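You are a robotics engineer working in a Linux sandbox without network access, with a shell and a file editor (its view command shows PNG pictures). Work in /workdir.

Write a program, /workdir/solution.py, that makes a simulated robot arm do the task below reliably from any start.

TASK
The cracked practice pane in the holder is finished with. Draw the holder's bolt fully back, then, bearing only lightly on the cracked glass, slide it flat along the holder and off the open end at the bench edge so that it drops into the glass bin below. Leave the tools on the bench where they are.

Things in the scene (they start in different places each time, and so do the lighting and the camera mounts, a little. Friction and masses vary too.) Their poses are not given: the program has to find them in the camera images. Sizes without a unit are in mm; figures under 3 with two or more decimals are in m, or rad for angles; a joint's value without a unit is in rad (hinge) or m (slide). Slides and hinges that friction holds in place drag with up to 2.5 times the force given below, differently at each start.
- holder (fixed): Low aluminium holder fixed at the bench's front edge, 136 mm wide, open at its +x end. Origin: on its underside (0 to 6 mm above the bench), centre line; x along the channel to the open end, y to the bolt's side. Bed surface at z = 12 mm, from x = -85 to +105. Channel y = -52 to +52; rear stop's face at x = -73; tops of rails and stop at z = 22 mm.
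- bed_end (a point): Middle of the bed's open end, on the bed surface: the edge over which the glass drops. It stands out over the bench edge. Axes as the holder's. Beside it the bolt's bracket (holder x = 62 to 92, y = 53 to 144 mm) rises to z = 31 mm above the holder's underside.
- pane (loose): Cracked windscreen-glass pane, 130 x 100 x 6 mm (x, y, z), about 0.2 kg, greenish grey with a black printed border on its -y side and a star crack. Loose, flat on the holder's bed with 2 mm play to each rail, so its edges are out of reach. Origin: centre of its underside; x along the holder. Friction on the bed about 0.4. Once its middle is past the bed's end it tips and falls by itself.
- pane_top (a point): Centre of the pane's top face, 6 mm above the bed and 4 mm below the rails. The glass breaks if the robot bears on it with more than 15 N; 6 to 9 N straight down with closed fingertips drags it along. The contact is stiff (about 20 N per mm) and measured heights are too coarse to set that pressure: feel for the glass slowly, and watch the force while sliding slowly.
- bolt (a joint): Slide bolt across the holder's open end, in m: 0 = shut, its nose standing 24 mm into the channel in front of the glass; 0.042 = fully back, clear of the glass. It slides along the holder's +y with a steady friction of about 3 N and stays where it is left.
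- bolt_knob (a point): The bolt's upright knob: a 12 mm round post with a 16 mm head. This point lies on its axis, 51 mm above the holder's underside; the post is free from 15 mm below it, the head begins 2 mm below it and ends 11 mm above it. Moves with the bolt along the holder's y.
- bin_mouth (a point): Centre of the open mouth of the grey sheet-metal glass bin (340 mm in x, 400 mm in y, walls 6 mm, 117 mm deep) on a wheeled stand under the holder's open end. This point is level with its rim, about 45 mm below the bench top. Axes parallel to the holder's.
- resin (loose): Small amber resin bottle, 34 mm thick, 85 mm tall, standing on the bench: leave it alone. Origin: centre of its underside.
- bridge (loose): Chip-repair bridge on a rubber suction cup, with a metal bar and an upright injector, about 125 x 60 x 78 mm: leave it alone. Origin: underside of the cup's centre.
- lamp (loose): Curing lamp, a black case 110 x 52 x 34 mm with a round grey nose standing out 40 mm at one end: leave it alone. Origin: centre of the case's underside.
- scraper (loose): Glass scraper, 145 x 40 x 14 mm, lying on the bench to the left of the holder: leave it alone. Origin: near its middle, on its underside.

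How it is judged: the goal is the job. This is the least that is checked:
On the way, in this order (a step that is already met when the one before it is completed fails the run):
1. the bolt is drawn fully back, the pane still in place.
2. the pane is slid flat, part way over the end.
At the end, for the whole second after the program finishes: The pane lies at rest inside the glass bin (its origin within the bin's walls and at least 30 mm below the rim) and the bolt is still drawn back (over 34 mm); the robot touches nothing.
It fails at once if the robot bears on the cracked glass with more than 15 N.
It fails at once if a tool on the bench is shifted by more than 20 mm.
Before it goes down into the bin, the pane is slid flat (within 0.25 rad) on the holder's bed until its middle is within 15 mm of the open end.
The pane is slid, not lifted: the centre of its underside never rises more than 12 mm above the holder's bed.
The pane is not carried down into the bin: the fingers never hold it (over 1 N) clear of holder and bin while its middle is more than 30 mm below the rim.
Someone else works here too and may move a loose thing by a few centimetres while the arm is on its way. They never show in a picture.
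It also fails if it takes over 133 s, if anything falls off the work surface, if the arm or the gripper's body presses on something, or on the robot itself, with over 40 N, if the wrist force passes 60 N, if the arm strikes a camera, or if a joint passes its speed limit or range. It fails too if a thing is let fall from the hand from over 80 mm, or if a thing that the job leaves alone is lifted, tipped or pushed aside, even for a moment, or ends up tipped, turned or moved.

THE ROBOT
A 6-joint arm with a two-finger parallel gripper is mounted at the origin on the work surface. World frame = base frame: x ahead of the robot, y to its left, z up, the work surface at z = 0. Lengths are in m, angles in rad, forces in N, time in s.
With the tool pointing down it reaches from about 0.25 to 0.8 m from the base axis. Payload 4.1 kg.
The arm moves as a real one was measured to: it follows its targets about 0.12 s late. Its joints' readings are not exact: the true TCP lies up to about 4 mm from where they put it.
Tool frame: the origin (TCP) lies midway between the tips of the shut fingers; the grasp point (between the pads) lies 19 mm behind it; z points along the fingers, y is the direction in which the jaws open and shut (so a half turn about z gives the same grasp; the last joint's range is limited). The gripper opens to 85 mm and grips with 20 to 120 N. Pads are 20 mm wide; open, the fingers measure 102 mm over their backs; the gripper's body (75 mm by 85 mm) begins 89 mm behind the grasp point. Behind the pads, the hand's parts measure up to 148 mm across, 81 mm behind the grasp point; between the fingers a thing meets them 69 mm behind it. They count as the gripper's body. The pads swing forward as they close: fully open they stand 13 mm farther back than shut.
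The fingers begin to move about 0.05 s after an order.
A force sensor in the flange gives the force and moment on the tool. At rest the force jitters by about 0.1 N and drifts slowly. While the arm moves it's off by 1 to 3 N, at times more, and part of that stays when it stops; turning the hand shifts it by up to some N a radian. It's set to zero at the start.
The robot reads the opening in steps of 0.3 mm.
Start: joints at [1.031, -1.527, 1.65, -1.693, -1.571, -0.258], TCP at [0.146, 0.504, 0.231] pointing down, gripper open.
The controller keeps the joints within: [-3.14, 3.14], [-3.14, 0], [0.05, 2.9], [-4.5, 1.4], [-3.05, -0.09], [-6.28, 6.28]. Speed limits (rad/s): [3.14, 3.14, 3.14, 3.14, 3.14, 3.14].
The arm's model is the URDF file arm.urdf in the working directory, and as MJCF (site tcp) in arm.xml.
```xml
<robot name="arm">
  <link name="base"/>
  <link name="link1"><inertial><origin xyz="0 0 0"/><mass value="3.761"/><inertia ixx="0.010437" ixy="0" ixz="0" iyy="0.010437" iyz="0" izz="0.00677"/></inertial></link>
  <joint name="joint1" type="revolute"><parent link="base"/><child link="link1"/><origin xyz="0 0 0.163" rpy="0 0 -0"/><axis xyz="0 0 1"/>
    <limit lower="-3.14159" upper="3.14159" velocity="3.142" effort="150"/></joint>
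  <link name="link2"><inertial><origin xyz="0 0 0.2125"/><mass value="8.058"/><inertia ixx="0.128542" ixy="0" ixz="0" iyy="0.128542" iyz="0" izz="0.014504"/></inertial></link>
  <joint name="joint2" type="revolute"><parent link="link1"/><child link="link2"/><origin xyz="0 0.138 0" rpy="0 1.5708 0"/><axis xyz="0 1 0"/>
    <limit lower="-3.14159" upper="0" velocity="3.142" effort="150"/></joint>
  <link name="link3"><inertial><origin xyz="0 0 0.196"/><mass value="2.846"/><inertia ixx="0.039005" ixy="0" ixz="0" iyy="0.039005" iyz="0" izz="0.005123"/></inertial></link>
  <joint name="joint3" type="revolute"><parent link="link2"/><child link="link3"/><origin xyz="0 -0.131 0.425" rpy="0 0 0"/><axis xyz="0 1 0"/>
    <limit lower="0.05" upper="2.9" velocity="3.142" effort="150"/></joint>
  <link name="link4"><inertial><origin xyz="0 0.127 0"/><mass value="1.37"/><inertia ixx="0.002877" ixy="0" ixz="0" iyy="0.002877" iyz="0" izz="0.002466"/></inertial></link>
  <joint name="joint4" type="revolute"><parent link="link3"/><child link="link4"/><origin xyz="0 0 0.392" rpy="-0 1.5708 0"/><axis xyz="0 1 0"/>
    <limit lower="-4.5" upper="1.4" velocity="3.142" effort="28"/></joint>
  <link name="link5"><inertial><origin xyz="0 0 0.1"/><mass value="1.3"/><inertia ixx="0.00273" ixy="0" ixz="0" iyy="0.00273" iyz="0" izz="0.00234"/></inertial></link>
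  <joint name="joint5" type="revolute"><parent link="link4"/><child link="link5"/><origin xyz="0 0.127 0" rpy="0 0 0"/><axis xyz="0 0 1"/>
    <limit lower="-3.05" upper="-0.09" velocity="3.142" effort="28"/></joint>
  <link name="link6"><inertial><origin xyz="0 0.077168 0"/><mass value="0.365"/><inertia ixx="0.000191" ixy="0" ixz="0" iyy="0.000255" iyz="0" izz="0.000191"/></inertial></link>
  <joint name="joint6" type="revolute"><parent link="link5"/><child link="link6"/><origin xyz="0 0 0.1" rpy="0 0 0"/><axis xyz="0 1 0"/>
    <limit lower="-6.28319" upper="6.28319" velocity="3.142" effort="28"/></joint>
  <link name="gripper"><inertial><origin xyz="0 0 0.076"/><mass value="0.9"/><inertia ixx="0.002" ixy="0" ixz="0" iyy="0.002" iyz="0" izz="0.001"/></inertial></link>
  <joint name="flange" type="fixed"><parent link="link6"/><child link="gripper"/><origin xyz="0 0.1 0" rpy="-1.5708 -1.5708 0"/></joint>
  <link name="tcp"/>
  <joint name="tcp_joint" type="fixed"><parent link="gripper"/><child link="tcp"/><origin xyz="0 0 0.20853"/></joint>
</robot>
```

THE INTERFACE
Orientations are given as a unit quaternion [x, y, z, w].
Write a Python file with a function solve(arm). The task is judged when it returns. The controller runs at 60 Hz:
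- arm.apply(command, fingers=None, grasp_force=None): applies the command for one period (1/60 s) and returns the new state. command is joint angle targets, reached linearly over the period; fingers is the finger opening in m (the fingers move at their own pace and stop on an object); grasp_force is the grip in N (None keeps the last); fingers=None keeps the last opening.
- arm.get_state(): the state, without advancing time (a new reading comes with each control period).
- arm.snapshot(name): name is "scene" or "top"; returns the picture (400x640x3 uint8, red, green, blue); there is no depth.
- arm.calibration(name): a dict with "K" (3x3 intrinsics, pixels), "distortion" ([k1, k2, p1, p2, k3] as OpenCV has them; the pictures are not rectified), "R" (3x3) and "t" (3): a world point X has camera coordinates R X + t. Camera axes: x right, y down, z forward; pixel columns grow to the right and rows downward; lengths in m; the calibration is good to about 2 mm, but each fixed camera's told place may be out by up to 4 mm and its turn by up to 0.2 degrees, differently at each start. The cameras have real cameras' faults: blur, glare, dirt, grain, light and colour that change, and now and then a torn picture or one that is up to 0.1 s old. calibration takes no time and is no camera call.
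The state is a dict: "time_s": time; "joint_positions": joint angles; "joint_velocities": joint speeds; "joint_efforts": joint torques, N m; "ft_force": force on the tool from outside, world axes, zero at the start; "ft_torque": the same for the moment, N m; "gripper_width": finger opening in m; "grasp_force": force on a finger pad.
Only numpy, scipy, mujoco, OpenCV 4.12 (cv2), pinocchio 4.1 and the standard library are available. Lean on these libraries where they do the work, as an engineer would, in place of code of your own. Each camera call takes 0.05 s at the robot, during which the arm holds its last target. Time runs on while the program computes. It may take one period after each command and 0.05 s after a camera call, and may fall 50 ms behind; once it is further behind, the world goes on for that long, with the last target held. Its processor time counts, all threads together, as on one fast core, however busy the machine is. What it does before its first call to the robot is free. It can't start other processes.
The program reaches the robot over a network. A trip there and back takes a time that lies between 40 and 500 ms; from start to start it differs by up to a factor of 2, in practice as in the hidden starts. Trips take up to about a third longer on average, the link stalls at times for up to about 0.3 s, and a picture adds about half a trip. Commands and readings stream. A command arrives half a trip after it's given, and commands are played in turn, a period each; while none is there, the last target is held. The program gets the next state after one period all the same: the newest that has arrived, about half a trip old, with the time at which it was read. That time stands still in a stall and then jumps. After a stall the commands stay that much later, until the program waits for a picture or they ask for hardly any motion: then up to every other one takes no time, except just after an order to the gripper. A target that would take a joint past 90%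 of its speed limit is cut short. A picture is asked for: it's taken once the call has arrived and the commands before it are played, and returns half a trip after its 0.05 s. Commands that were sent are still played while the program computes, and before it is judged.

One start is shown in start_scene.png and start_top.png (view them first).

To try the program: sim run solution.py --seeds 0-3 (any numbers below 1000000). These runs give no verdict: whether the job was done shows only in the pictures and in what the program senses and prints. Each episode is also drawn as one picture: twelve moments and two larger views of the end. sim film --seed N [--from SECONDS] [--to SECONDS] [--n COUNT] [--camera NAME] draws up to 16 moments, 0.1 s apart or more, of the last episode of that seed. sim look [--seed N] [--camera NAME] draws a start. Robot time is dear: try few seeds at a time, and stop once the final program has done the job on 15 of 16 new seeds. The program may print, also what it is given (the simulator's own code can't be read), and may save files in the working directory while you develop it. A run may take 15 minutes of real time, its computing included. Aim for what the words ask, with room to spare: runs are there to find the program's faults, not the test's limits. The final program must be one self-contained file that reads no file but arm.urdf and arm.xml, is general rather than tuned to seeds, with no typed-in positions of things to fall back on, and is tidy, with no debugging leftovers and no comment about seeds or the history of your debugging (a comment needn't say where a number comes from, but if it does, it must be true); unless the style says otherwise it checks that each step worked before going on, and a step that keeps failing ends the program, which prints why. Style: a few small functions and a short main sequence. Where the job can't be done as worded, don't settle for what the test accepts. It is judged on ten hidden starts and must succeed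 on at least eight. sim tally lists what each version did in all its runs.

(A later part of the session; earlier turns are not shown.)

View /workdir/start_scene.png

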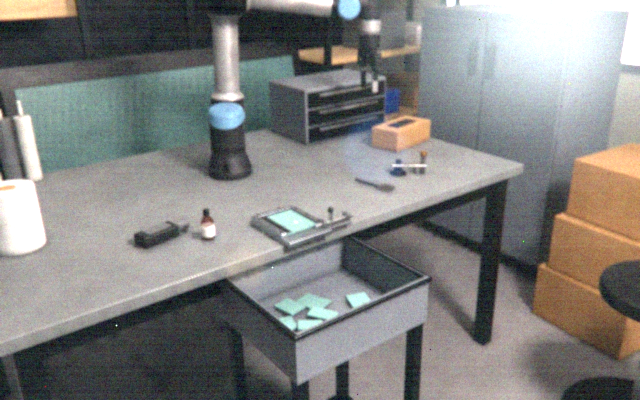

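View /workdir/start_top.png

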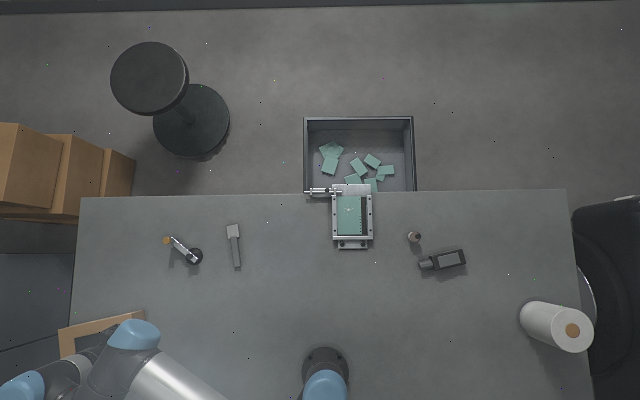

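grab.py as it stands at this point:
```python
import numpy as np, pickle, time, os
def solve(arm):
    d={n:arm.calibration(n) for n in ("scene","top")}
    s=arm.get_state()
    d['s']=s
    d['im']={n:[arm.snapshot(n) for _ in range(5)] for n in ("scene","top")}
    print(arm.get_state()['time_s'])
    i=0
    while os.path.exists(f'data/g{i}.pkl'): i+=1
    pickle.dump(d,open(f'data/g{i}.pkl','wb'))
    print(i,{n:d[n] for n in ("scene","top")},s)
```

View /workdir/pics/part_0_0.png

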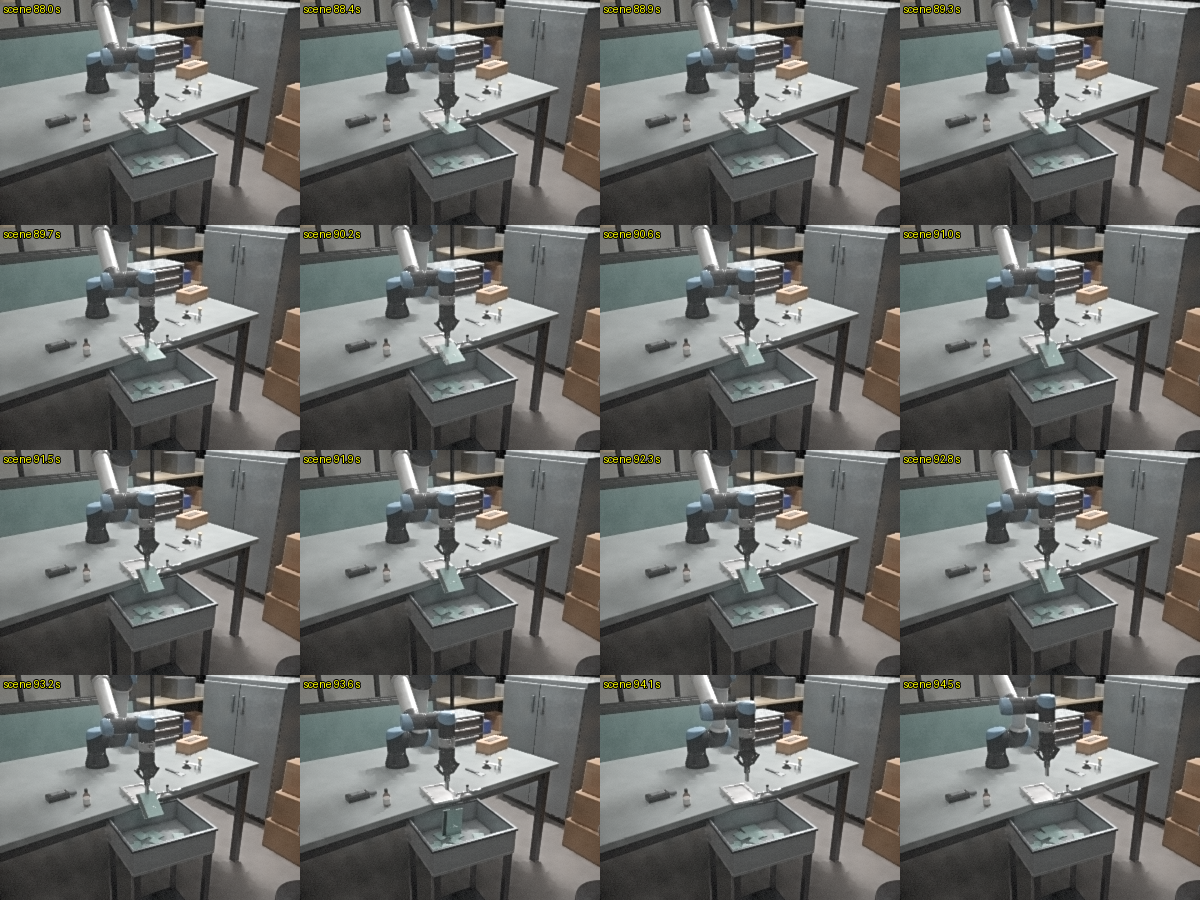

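```bash
cd /workdir; cat > solution.py <<'E'
"""Draw the holder's bolt, then slide the cracked pane off the bed into the glass bin.

The top camera finds holder, knob and pane; the bolt's stop and the glass are found by touch.
Units: m, rad, N, s.
"""
import itertools

import cv2
import mujoco
import numpy as np
from scipy.ndimage import map_coordinates
from scipy.optimize import minimize
from scipy.spatial.transform import Rotation

DT = 1 / 60
LAG = 1.2                    # longest wait until a command shows in the readings
TRIES = 3
UP = np.array([0.0, 0.0, 1.0])

# The holder's shape, in its own frame.
UNDERSIDE = 0.003            # above the bench, give or take 3 mm
STOP_X, BED_END_X = -0.073, 0.105
GLASS_Z = 0.018
SCREWS = np.array([(x, y, 0.022) for x in (-0.055, 0.0, 0.052) for y in (-0.06, 0.06)])
KNOB_X, KNOB_SHUT_Y, KNOB_TOP_Z = 0.077, 0.083, 0.060
BOLT_STROKE = 0.042
PANE_LENGTH = 0.130
GREEN_WIDTH, GREEN_Y = 0.080, 0.010      # the pane without its black border

PIXEL = 0.002                # grid of the rectified views
GREEN = 0.04                 # least greenness of glass over its surroundings
TRAVEL_Z = 0.15              # fingertips well above the tallest tool
GRIP_Z = 0.043               # fingertips beside the knob, above the bracket
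STOP_PULL = 13.0             # more than the bolt's friction can be
PRESSURE = 7.5               # on the glass while sliding
HEIGHT_DOUBT = 0.009         # holder height and arm error, with a margin
FINGER_BACK = 0.042          # fingertips behind the pane's middle, so they stay over the bed
OVERHANG = 0.018             # pane's middle past the bed's end when the fingers lift
SLIDE_SPEED = 0.007


class StepFailed(Exception):
    """A step's check did not pass."""


class Frame:
    """A level frame at the height of the holder's underside."""

    def __init__(self, x, y, yaw):
        self.yaw = yaw
        self.origin = np.array([x, y, UNDERSIDE])
        self.axes = Rotation.from_rotvec(yaw * UP).as_matrix()

    def world(self, points):
        return self.origin + np.asarray(points) @ self.axes.T


class Picture:
    """The median of three top-camera pictures, sampled at world points."""

    def __init__(self, arm):
        self.camera = arm.calibration("top")
        image = np.median([arm.snapshot("top") for _ in range(3)], axis=0).astype(np.float32)
        image = cv2.undistort(image, self.camera["K"], self.camera["distortion"])
        red, green = image[..., 0], image[..., 1]
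        self.greenness = (green - red) / (green + red + 1)
        self.grey = np.log(image.mean(axis=2) + 10)
        self.spots = cv2.GaussianBlur(self.grey, (0, 0), 2.0) - cv2.GaussianBlur(self.grey, (0, 0), 0.7)

    def sample(self, layer, points):
        rays = (points @ self.camera["R"].T + self.camera["t"]) @ self.camera["K"].T
        return map_coordinates(layer, [rays[..., 1] / rays[..., 2], rays[..., 0] / rays[..., 2]], order=1)


class Hand:
    """Straight-line motion of the downward-pointing tool, and what it feels."""

    def __init__(self, arm):
        self.arm = arm
        self.model = mujoco.MjModel.from_xml_path("arm.xml")
        self.data = mujoco.MjData(self.model)
        self.state = arm.get_state()
        self.joints = np.array(self.state["joint_positions"])
        self.target, axes = self.pose(self.joints)
        self.yaw = np.arctan2(axes[1, 0], axes[0, 0])
        self.home = self.target.copy()
        self.bias = np.zeros(3)

    def pose(self, joints):
        self.data.qpos[:] = joints
        mujoco.mj_kinematics(self.model, self.data)
        return self.data.site_xpos[0].copy(), self.data.site_xmat[0].reshape(3, 3).copy()

    def position(self):
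        return self.pose(self.state["joint_positions"])[0]

    def force(self):
        return self.state["ft_force"] - self.bias

    def pressure(self):
        """Load on the shut fingertips. The pads read it without drift; the wrist backs them up."""
        return max(2 * self.state["grasp_force"], self.force()[2] - 3.0)

    def step(self, target, fingers=None):
        """Command one period."""
        wanted = Rotation.from_euler("xz", [np.pi, self.yaw]).as_matrix()
        jacobian = np.zeros((6, 6))
        for _ in range(2):
            position, axes = self.pose(self.joints)
            mujoco.mj_comPos(self.model, self.data)
            mujoco.mj_jacSite(self.model, self.data, jacobian[:3], jacobian[3:], 0)
            error = np.r_[target - position, Rotation.from_matrix(wanted @ axes.T).as_rotvec()]
            self.joints = self.joints + np.linalg.solve(jacobian, error)
        self.target = target
        self.state = self.arm.apply(self.joints, fingers, 20.0)

    def move(self, goal, seconds, yaw=None, fingers=None):
        start, start_yaw = self.target, self.yaw
        for u in np.linspace(0, 1, round(seconds / DT)):
            share = u ** 3 * (10 - 15 * u + 6 * u ** 2)
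            if yaw is not None:
                self.yaw = start_yaw + share * (yaw - start_yaw)
            self.step(start + share * (goal - start), fingers)

    def hold(self, fingers=None):
        self.move(self.target, LAG, fingers=fingers)

    def tare(self):
        self.hold()
        readings = []
        for _ in range(10):
            self.step(self.target)
            readings.append(self.state["ft_force"])
        self.bias = np.mean(readings, axis=0)

    def creep(self, direction, distance, speed, lead, felt):
        """Advance until felt(), and say whether it was.

        The command never runs more than `lead` ahead of the latest reading, so the
        force of a contact is bounded however late the link is.
        """
        start, read_start, sent = self.target, self.position(), 0.0
        for _ in range(round(distance / min(speed, lead / LAG) / DT)):
            if felt() or sent >= distance:
                break
            reached = (self.position() - read_start) @ direction
            sent = max(sent, min(sent + speed * DT, reached + lead))
            self.step(start + sent * direction)
        return felt()

    def withdraw(self):
        """Go straight up, then out of the top camera's view."""
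        self.move(np.r_[self.target[:2], max(self.target[2], TRAVEL_Z)], 1.3)
        self.move(self.home, 2.5)


def grid(xs, ys, z):
    return np.stack(np.meshgrid(xs, ys, [z], indexing="ij"), axis=-1)[:, :, 0]


def find_green_rectangle(picture):
    """Rough (x, y, yaw) of the pane's green part, searched for within the arm's reach."""
    points = grid(np.arange(0.2, 0.85, PIXEL), np.arange(-0.5, 0.5, PIXEL), GLASS_Z + UNDERSIDE)
    view = picture.sample(picture.greenness, points)
    offsets = grid(np.arange(-45, 46) * PIXEL, np.arange(-45, 46) * PIXEL, 0.0)
    candidates = []
    for yaw in np.arange(-0.6, 0.61, 0.05):
        local = np.abs(offsets @ Frame(0, 0, yaw).axes)
        outside = np.maximum(local[..., 0] - PANE_LENGTH / 2, local[..., 1] - GREEN_WIDTH / 2)
        inner, ring = outside < 0, (outside >= 0) & (outside < 0.014)
        contrast = cv2.filter2D(view, -1, inner / inner.sum() - ring / ring.sum())
        best = np.unravel_index(contrast.argmax(), contrast.shape)
        candidates.append((contrast[best], *points[best][:2], yaw))
    contrast, x, y, yaw = max(candidates)
    if contrast < GREEN:
        raise StepFailed("no pane in the top picture")
    return x, y, yaw


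def find_holder(picture):
    """The holder's frame: start from the pane, then fit the six dark screws of the rails."""
    x, y, yaw = find_green_rectangle(picture)
    rough = Frame(x, y, yaw)

    def frame(shift):
        return Frame(*rough.world([shift[0] / 1000, shift[1] / 1000 - GREEN_Y, 0])[:2], yaw + shift[2] / 100)

    def darkness(shift):
        return picture.sample(picture.spots, frame(shift).world(SCREWS))

    start = np.array(max(itertools.product(range(-10, 13, 2), range(-4, 5, 2), range(-6, 7, 2)),
                         key=lambda shift: darkness(shift).sum()), dtype=float)
    fit = minimize(lambda shift: -darkness(shift).sum(), start, method="Nelder-Mead",
                   options={"initial_simplex": np.vstack([start, start + np.eye(3)]), "xatol": 0.05})
    if np.sum(darkness(fit.x) > 0.06) < 5:
        raise StepFailed("the holder's screws are not where the pane puts them")
    return frame(fit.x)


def find_bolt(picture, holder):
    """How far the bolt is drawn: where the knob's black head lies along its track."""
    travels = np.arange(-0.004, BOLT_STROKE + 0.005, 0.001)
    head = grid(np.linspace(-0.005, 0.005, 5), np.linspace(-0.005, 0.005, 5), 0.0)
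    brightness = [picture.sample(picture.grey, holder.world(head + [KNOB_X, KNOB_SHUT_Y + travel, KNOB_TOP_Z])).mean()
                  for travel in travels]
    return travels[np.argmin(brightness)]


def find_pane(picture, holder):
    """Holder x of the pane's middle, from its rear edge; None if the bed is bare."""
    xs = np.arange(STOP_X - 0.008, BED_END_X - 0.008, 0.001)
    channel = picture.sample(picture.greenness, holder.world(grid(xs, np.linspace(-0.02, 0.04, 13), GLASS_Z)))
    rails = picture.sample(picture.greenness, holder.world(grid(xs[xs < 0.06], [-0.06, 0.06], GLASS_Z)))
    glass = xs[np.median(channel, axis=1) - np.median(rails) > GREEN]
    return glass[0] + PANE_LENGTH / 2 if len(glass) > 20 else None


def draw_bolt(hand, holder):
    """Grip the knob at mid-stroke, wherever it stands, and pull until the stop is felt."""
    along = holder.axes[:, 1]
    middle = [KNOB_X, KNOB_SHUT_Y + BOLT_STROKE / 2]
    hand.move(holder.world([*middle, TRAVEL_Z]), 2.8, holder.yaw, fingers=0.085)
    hand.move(holder.world([*middle, GRIP_Z]), 1.6)
    hand.tare()
    for opening in np.linspace(0.085, 0.0, 130):
        hand.step(hand.target, opening)
    hand.hold()
    gripped = 0.008 < hand.state["gripper_width"] < 0.02
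    stopped = gripped and hand.creep(along, BOLT_STROKE, 0.003, 0.0025, lambda: -hand.force() @ along > STOP_PULL)
    hand.hold(fingers=0.05)
    hand.withdraw()
    if not stopped:
        raise StepFailed("the bolt's stop was not felt" if gripped else "the fingers missed the knob")
    travel = find_bolt(Picture(hand.arm), holder)
    if travel < BOLT_STROKE - 0.005:
        raise StepFailed(f"the bolt is seen only {travel * 1000:.0f} mm back")


def drag(hand, direction, distance):
    """Move along while keeping the pressure; pause whenever it is off."""
    floor, speed, gone = hand.target[2] - 0.002, 0.0, 0.0
    for _ in range(round((distance / SLIDE_SPEED + 12) / DT)):
        excess = hand.pressure() - PRESSURE
        speed += 3 * DT * (SLIDE_SPEED * (abs(excess) < 2.5) - speed)
        gone += speed * DT
        hand.step(hand.target + (speed * direction + 2e-5 * excess * UP) * DT)
        if gone >= distance or hand.target[2] < floor:
            return


def slide_pane(hand, holder):
    """Feel for the glass, drag its middle past the bed's end and lift off, so that it tips."""
    pane_x = find_pane(Picture(hand.arm), holder)
    if pane_x is None:
        raise StepFailed("no pane is seen on the bed")
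    spot = [pane_x - FINGER_BACK, 0.0]
    hand.move(holder.world([*spot, TRAVEL_Z]), 2.5, holder.yaw, fingers=0.0)
    hand.move(holder.world([*spot, GLASS_Z + HEIGHT_DOUBT]), 2.0)
    hand.tare()
    touched = hand.creep(-UP, 2 * HEIGHT_DOUBT, 0.001, 0.0003, lambda: hand.pressure() > 0.5)
    if touched:
        hand.hold()
        drag(hand, holder.axes[:, 0], BED_END_X + OVERHANG - pane_x)
    hand.withdraw()
    if not touched:
        raise StepFailed("the glass was not felt")
    if find_pane(Picture(hand.arm), holder) is not None:
        raise StepFailed("the pane is still on the bed")


def attempt(name, step):
    """Run a step until its checks pass; give up after TRIES."""
    for _ in range(TRIES):
        try:
            return step()
        except StepFailed as reason:
            print(f"{name}: {reason}")
    raise StepFailed(f"{name} failed {TRIES} times")


def solve(arm):
    hand = Hand(arm)
    try:
        holder = attempt("finding the holder", lambda: find_holder(Picture(arm)))
        attempt("drawing the bolt", lambda: draw_bolt(hand, holder))
        attempt("sliding the pane", lambda: slide_pane(hand, holder))
        print("Done: the bolt is back and the pane has dropped off the bed's end.")
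    except StepFailed as reason:
        print(f"Stopped: {reason}.")
E
time (for s in $(seq 100 103); do sim look --seed $s --camera top; done); ls pics
```

```text
picture: /workdir/pics/look_1.png
picture: /workdir/pics/look_2.png
picture: /workdir/pics/look_3.png
picture: /workdir/pics/look_4.png
film_7_0.png
look_1.png
look_2.png
look_3.png
look_4.png
part_0_0.png

real	0m11.321s
user	0m0.183s
sys	0m0.036s
```

```bash
cd /workdir; for s in $(seq 104 135); do sim look --seed $s --camera top >/dev/null; done
cat > tv.py <<'E'
import numpy as np,cv2,pickle,glob,time,importlib,sys
import solution as S
class A:
    def __init__(s,c,ims): s.c=c;s.ims=list(ims);s.i=0
    def calibration(s,n): return s.c
    def snapshot(s,n): s.i+=1;return s.ims[s.i%len(s.ims)]
cases=[]
for i in range(6):
    d=pickle.load(open(f'data/g{i}.pkl','rb'));cases.append((f'g{i}',d['top'],d['im']['top']))
for i in range(1,37): cases.append((f'l{i}',d['top'],[cv2.imread(f'pics/look_{i}.png')[...,::-1]]))
T=[]
for n,c,ims in cases:
    t=time.process_time();p=S.Picture(A(c,ims))
    try:h=S.find_holder(p)
    except S.StepFailed as e: print(n,e);continue
    t=time.process_time()-t
    b=S.find_bolt(p,h);x=S.find_pane(p,h)
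    xs=np.arange(-.06,.05,.002)
    g=np.median(p.sample(p.greenness,h.world(S.grid(xs,[-.01,.03],.018))));r=np.median(p.sample(p.greenness,h.world(S.grid(xs,[-.06,.06],.018))));bd=np.median(p.sample(p.greenness,h.world(S.grid([.07,.08,.09,.095],[-.03,-.01,.01],.012))))
    print(n,h.origin[:2].round(3),round(h.yaw,3),'bolt',round(b*1e3),'pane',x and round(x*1e3),p.sample(p.spots,h.world(S.SCREWS)).round(2),'g %.3f bed %.3f'%(g-r,bd-r),round(t,2))
    G=h.world(S.grid(np.arange(.12,-.12,-.001),np.arange(.18,-.08,-.001),.022));im=np.median(ims,0)
    v=np.stack([p.sample(im[...,k],G) for k in(2,1,0)],-1).astype(np.uint8).copy();cv2.putText(v,n,(2,230),0,.5,(0,255,255));T.append(v)
while len(T)%7:T.append(T[0]*0)
cv2.imwrite('z.png',np.vstack([np.hstack(T[i:i+7]) for i in range(0,len(T),7)]))
E
python tv.py
```

View /workdir/z.png

```text
g0 [0.511 0.112] 0.18 bolt 1 pane -7 [0.23 0.21 0.18 0.25 0.28 0.23] g 0.087 bed -0.002 0.54
g1 [ 0.505 -0.067] 0.022 bolt 2 pane -8 [0.27 0.55 0.31 0.49 0.34 0.48] g 0.099 bed 0.002 0.45
g2 [ 0.524 -0.055] -0.203 bolt 0 pane -6 [0.37 0.12 0.35 0.31 0.37 0.18] g 0.097 bed -0.003 0.44
g3 [ 0.511 -0.05 ] -0.165 bolt 2 pane -6 [0.41 0.41 0.29 0.4  0.5  0.46] g 0.104 bed 0.002 0.45
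g4 [0.528 0.005] -0.179 bolt -1 pane -6 [0.28 0.33 0.23 0.36 0.25 0.31] g 0.111 bed 0.003 0.39
g5 [0.524 0.074] -0.076 bolt 0 pane -8 [0.41 0.3  0.4  0.35 0.34 0.13] g 0.090 bed 0.001 0.41
l1 [0.52  0.032] -0.181 bolt 0 pane -4 [0.25 0.33 0.28 0.46 0.29 0.36] g 0.108 bed 0.004 0.47
l2 [ 0.542 -0.057] 0.015 bolt 4 pane -7 [0.35 0.27 0.35 0.28 0.17 0.36] g 0.112 bed 0.007 0.49
l3 [0.497 0.029] -0.065 bolt -2 pane -3 [0.22 0.29 0.22 0.24 0.23 0.18] g 0.093 bed 0.001 0.49
l4 [ 0.528 -0.064] 0.139 bolt 2 pane -5 [0.16 0.35 0.29 0.31 0.34 0.35] g 0.092 bed -0.001 0.44
l5 [0.526 0.051] -0.161 bolt 0 pane -7 [0.28 0.38 0.33 0.3  0.24 0.33] g 0.110 bed -0.001 0.44
l6 [0.521 0.101] -0.018 bolt -2 pane -6 [0.13 0.16 0.11 0.11 0.1  0.12] g 0.079 bed -0.001 0.35
l7 [ 0.527 -0.123] 0.012 bolt -4 pane -2 [0.23 0.54 0.3  0.31 0.42 0.35] g 0.103 bed -0.001 0.32
l8 [0.528 0.002] 0.074 bolt 4 pane -5 [0.28 0.43 0.41 0.41 0.09 0.38] g 0.106 bed 0.001 0.31
l9 [0.504 0.016] -0.099 bolt 3 pane -7 [0.17 0.18 0.21 0.34 0.28 0.23] g 0.078 bed -0.002 0.34
l10 [0.523 0.089] -0.103 bolt -3 pane -6 [0.34 0.33 0.37 0.33 0.3  0.31] g 0.099 bed 0.004 0.31
l11 [ 0.516 -0.021] -0.012 bolt 3 pane -7 [0.24 0.41 0.3  0.42 0.26 0.39] g 0.092 bed 0.000 0.31
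l12 [ 0.493 -0.08 ] 0.072 bolt 2 pane -5 [0.38 0.28 0.29 0.28 0.46 0.19] g 0.103 bed -0.000 0.33
l13 [0.515 0.08 ] -0.212 bolt -4 pane -7 [0.31 0.37 0.36 0.31 0.24 0.26] g 0.086 bed -0.003 0.39
l14 [ 0.491 -0.107] 0.044 bolt -4 pane -5 [0.28 0.29 0.32 0.4  0.32 0.36] g 0.105 bed 0.001 0.38
l15 [ 0.529 -0.1  ] 0.045 bolt 1 pane -8 [0.16 0.37 0.34 0.34 0.26 0.37] g 0.100 bed 0.000 0.32
l16 [0.537 0.018] 0.15 bolt -4 pane -7 [0.2  0.19 0.27 0.23 0.1  0.27] g 0.103 bed -0.000 0.32
l17 [0.512 0.088] 0.192 bolt 0 pane -8 [0.11 0.09 0.18 0.28 0.13 0.19] g 0.076 bed 0.001 0.32
l18 [ 0.505 -0.098] -0.066 bolt 1 pane -5 [0.34 0.2  0.24 0.2  0.3  0.32] g 0.104 bed -0.002 0.4
l19 [0.54  0.078] -0.098 bolt 38 pane -8 [0.15 0.27 0.21 0.23 0.2  0.07] g 0.056 bed -0.000 0.32
l20 [0.529 0.034] -0.153 bolt 4 pane -5 [0.25 0.28 0.2  0.37 0.19 0.28] g 0.079 bed -0.000 0.31
l21 [ 0.52  -0.106] 0.073 bolt -1 pane -6 [0.16 0.23 0.43 0.32 0.26 0.32] g 0.099 bed 0.001 0.32
l22 [ 0.498 -0.048] 0.036 bolt 1 pane -4 [0.44 0.27 0.44 0.39 0.38 0.38] g 0.104 bed -0.001 0.33
l23 [ 0.534 -0.09 ] -0.097 bolt 0 pane -2 [0.31 0.34 0.32 0.4  0.36 0.18] g 0.096 bed -0.001 0.34
l24 [ 0.518 -0.105] -0.131 bolt -4 pane -4 [0.1  0.17 0.09 0.16 0.17 0.15] g 0.055 bed -0.007 0.33
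l25 [0.52  0.048] 0.092 bolt 0 pane -5 [0.33 0.34 0.25 0.3  0.34 0.26] g 0.113 bed 0.003 0.33
l26 [ 0.538 -0.017] -0.114 bolt -2 pane -6 [0.17 0.27 0.24 0.25 0.22 0.23] g 0.075 bed -0.000 0.34
l27 [0.514 0.098] 0.2 bolt -1 pane -5 [0.26 0.16 0.08 0.23 0.07 0.16] g 0.087 bed -0.002 0.34
l28 [ 0.485 -0.066] 0.155 bolt 0 pane -5 [0.26 0.25 0.22 0.25 0.21 0.18] g 0.087 bed -0.001 0.33
l29 [ 0.535 -0.007] -0.041 bolt -2 pane -6 [0.2  0.33 0.42 0.32 0.39 0.34] g 0.091 bed -0.005 0.32
l30 [ 0.495 -0.092] 0.164 bolt 4 pane -5 [0.23 0.38 0.23 0.32 0.27 0.23] g 0.103 bed -0.001 0.33
l31 [ 0.491 -0.093] -0.07 bolt -3 pane -2 [0.24 0.27 0.2  0.37 0.3  0.29] g 0.091 bed -0.002 0.43
l32 [0.533 0.005] -0.157 bolt -1 pane -7 [0.24 0.2  0.31 0.32 0.34 0.24] g 0.116 bed -0.000 0.45
l33 [0.481 0.058] 0.184 bolt -3 pane -3 [0.31 0.23 0.3  0.27 0.18 0.83] g 0.081 bed -0.001 0.43
l34 [ 0.506 -0.021] 0.041 bolt -1 pane -4 [0.19 0.21 0.28 0.18 0.26 0.11] g 0.099 bed -0.001 0.44
l35 [0.526 0.005] 0.113 bolt -2 pane -7 [0.41 0.53 0.4  0.49 0.68 0.27] g 0.101 bed -0.010 0.45
l36 [ 0.504 -0.054] 0.191 bolt 2 pane -7 [0.23 0.44 0.29 0.39 0.32 0.36] g 0.096 bed 0.001 0.46
```

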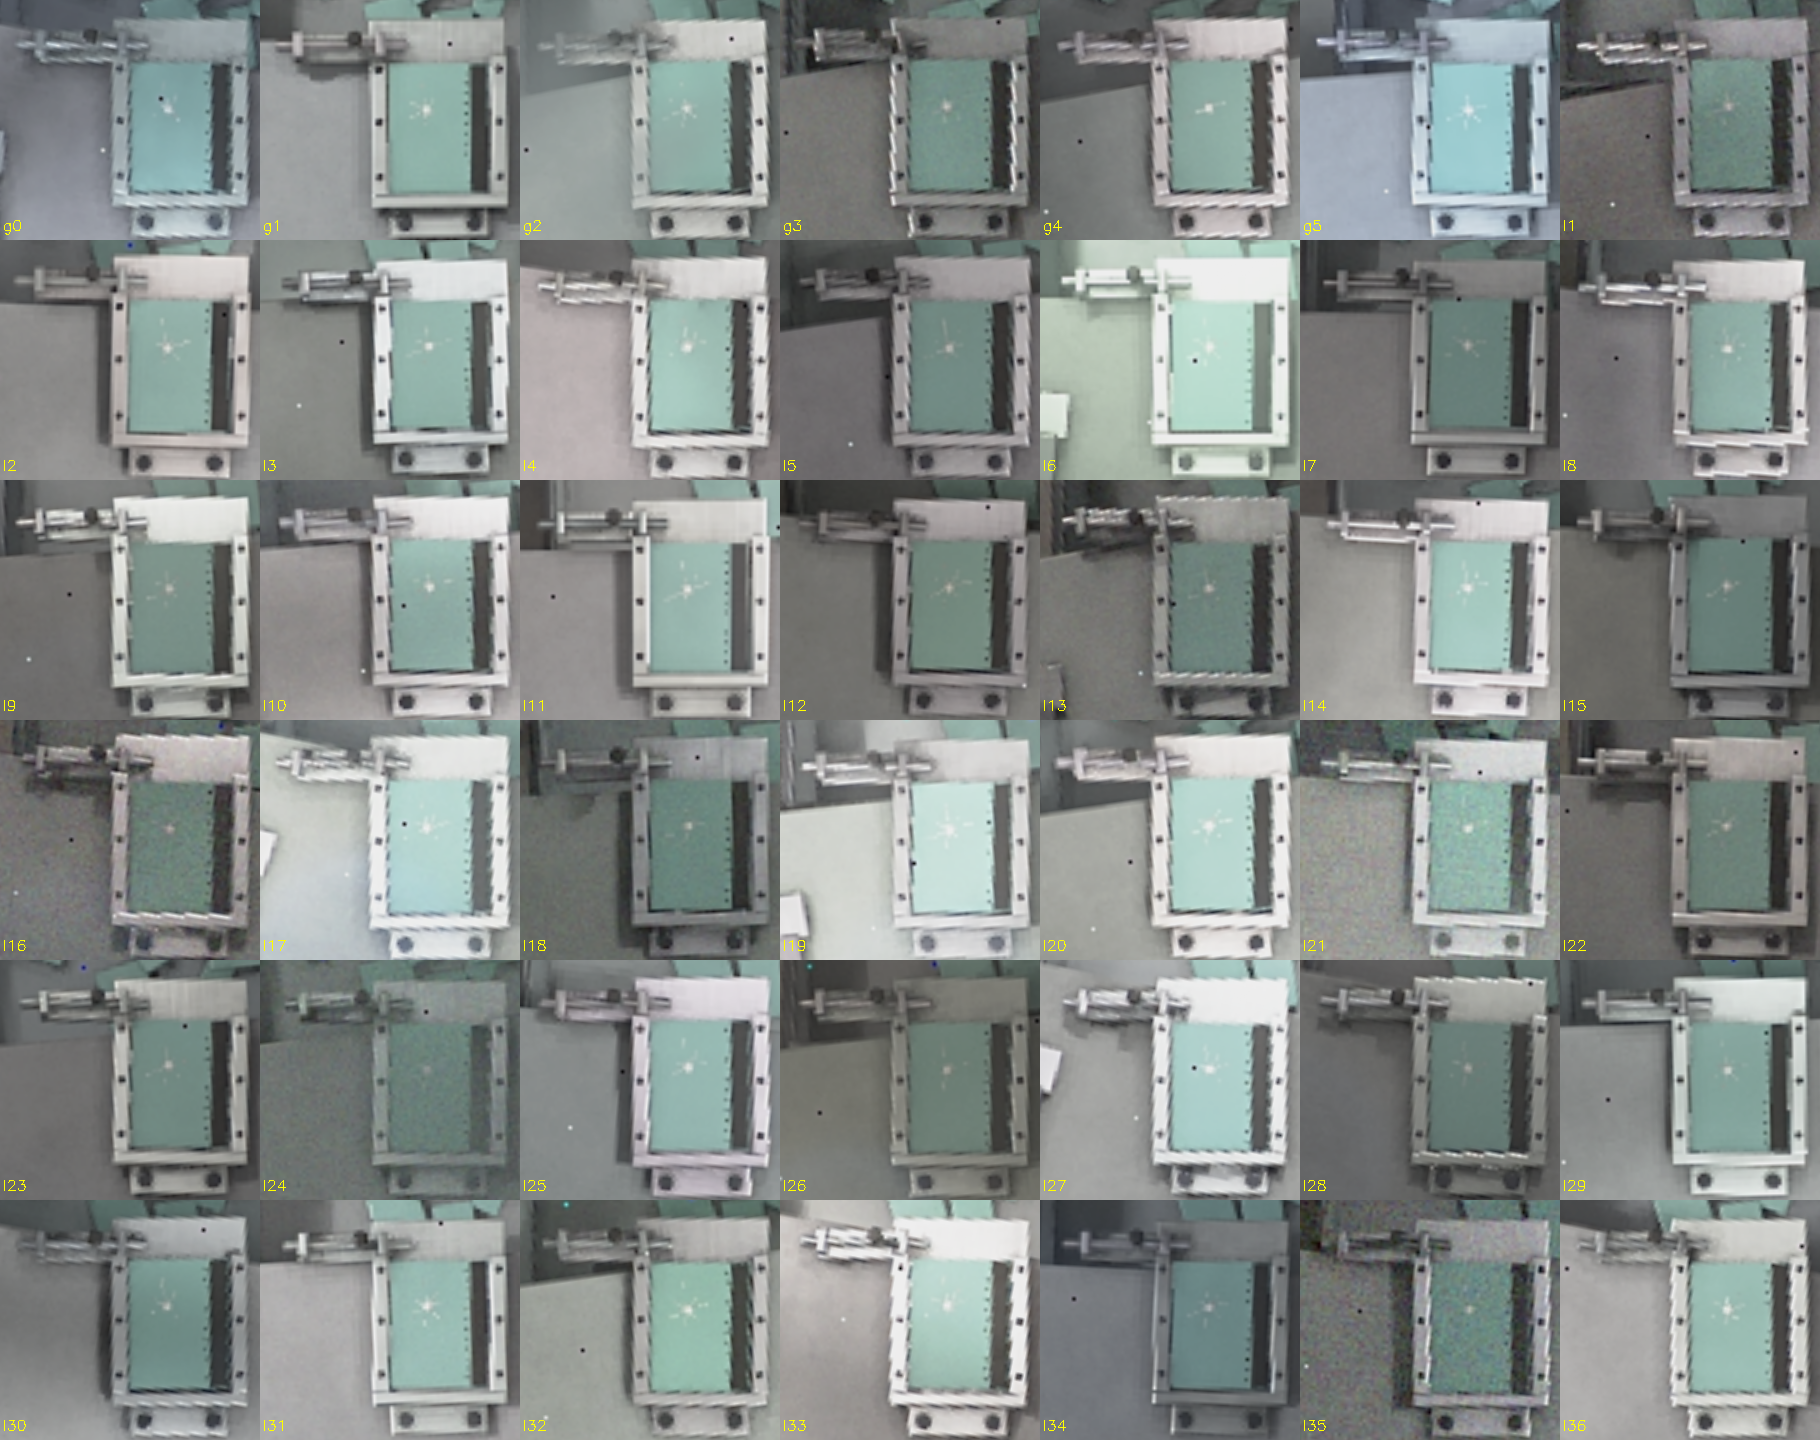

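```bash
cd /workdir; python - <<'E'
s=open('solution.py').read()
a=s.index('def draw_bolt');b=s.index('def drag')
s=s[:a]+'''def grip_knob(hand):
    """Close slowly on the knob. Returns how far the first finger to meet it has pushed it."""
    free_width = hand.state["gripper_width"]
    for opening in np.linspace(0.085, 0.0, 130):
        hand.step(hand.target, opening)
        if hand.state["grasp_force"] < 0.5:
            free_width = hand.state["gripper_width"]
    hand.hold()
    return (free_width - hand.state["gripper_width"]) / 2


def draw_bolt(hand, holder):
    """Grip the knob at mid-stroke, wherever it stands, and pull until the stop is felt."""
    along = holder.axes[:, 1]
    middle = [KNOB_X, KNOB_SHUT_Y + BOLT_STROKE / 2]
    hand.move(holder.world([*middle, TRAVEL_Z]), 2.8, holder.yaw, fingers=0.085)
    hand.move(holder.world([*middle, GRIP_Z]), 1.6)
    hand.tare()
    start = hand.position()
    pushed = grip_knob(hand)
    gripped = 0.008 < hand.state["gripper_width"] < 0.02
    stopped = gripped and hand.creep(along, BOLT_STROKE, 0.003, 0.0025, lambda: -hand.force() @ along > STOP_PULL)
    stroke = pushed + (hand.position() - start) @ along
    hand.hold(fingers=0.05)
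    hand.withdraw()
    if not stopped:
        raise StepFailed("the bolt's stop was not felt" if gripped else "the fingers missed the knob")
    # A bolt that was already part way back has a short stroke; then the picture decides.
    if stroke < BOLT_STROKE - 0.003 and find_bolt(Picture(hand.arm), holder) < BOLT_STROKE - 0.004:
        raise StepFailed(f"the bolt stuck after {stroke * 1000:.0f} mm")
    print(f"The bolt is at its stop after a stroke of {stroke * 1000:.0f} mm.")


'''+s[b:]
s=s.replace("GREEN = 0.04 ","GREEN = 0.03 ").replace("darkness(fit.x) > 0.06","darkness(fit.x) > 0.04")
s=s.replace("The top camera finds holder, knob and pane; the bolt's stop and the glass are found by touch.","The top camera finds the holder and the pane; the bolt's stop and the glass's height are felt.")
open('solution.py','w').write(s)
E
cat solution.py log_tail.py > dev.py; time sim run dev.py --seeds 1-4
```

```text
seed 1: ran (69.12 s, 0.33 s of it while the program computed)
  peaks (forces smoothed over 0.04 s; joint_speed as a share of its limit): {'wrist_N': 19.19, 'joint_speed': 0.29}
  printed:
    The bolt is at its stop after a stroke of 40 mm.
    Done: the bolt is back and the pane has dropped off the bed's end.
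    log 1817
seed 2: ran (69.29 s, 0.26 s of it while the program computed)
  peaks (forces smoothed over 0.04 s; joint_speed as a share of its limit): {'wrist_N': 20.96, 'joint_speed': 0.41}
  printed:
    The bolt is at its stop after a stroke of 39 mm.
    Done: the bolt is back and the pane has dropped off the bed's end.
    log 2422
seed 3: ran (68.98 s, 0.27 s of it while the program computed)
  peaks (forces smoothed over 0.04 s; joint_speed as a share of its limit): {'wrist_N': 20.27, 'joint_speed': 0.43}
  printed:
    The bolt is at its stop after a stroke of 40 mm.
    Done: the bolt is back and the pane has dropped off the bed's end.
    log 3629
seed 4: ran (61.73 s, 0.36 s of it while the program computed)
  peaks (forces smoothed over 0.04 s; joint_speed as a share of its limit): {'wrist_N': 21.63, 'joint_speed': 0.36}
  printed:
    The bolt is at its stop after a stroke of 41 mm.
    Done: the bolt is back and the pane has dropped off the bed's end.
    log 1740
seed 1 drawn, picture: /workdir/pics/film_11_1.png
seed 2 drawn, picture: /workdir/pics/film_11_2.png
seed 3 drawn, picture: /workdir/pics/film_11_3.png
seed 4 drawn, picture: /workdir/pics/film_11_4.png
4 run

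real	1m35.890s
user	0m0.050s
sys	0m0.001s
```

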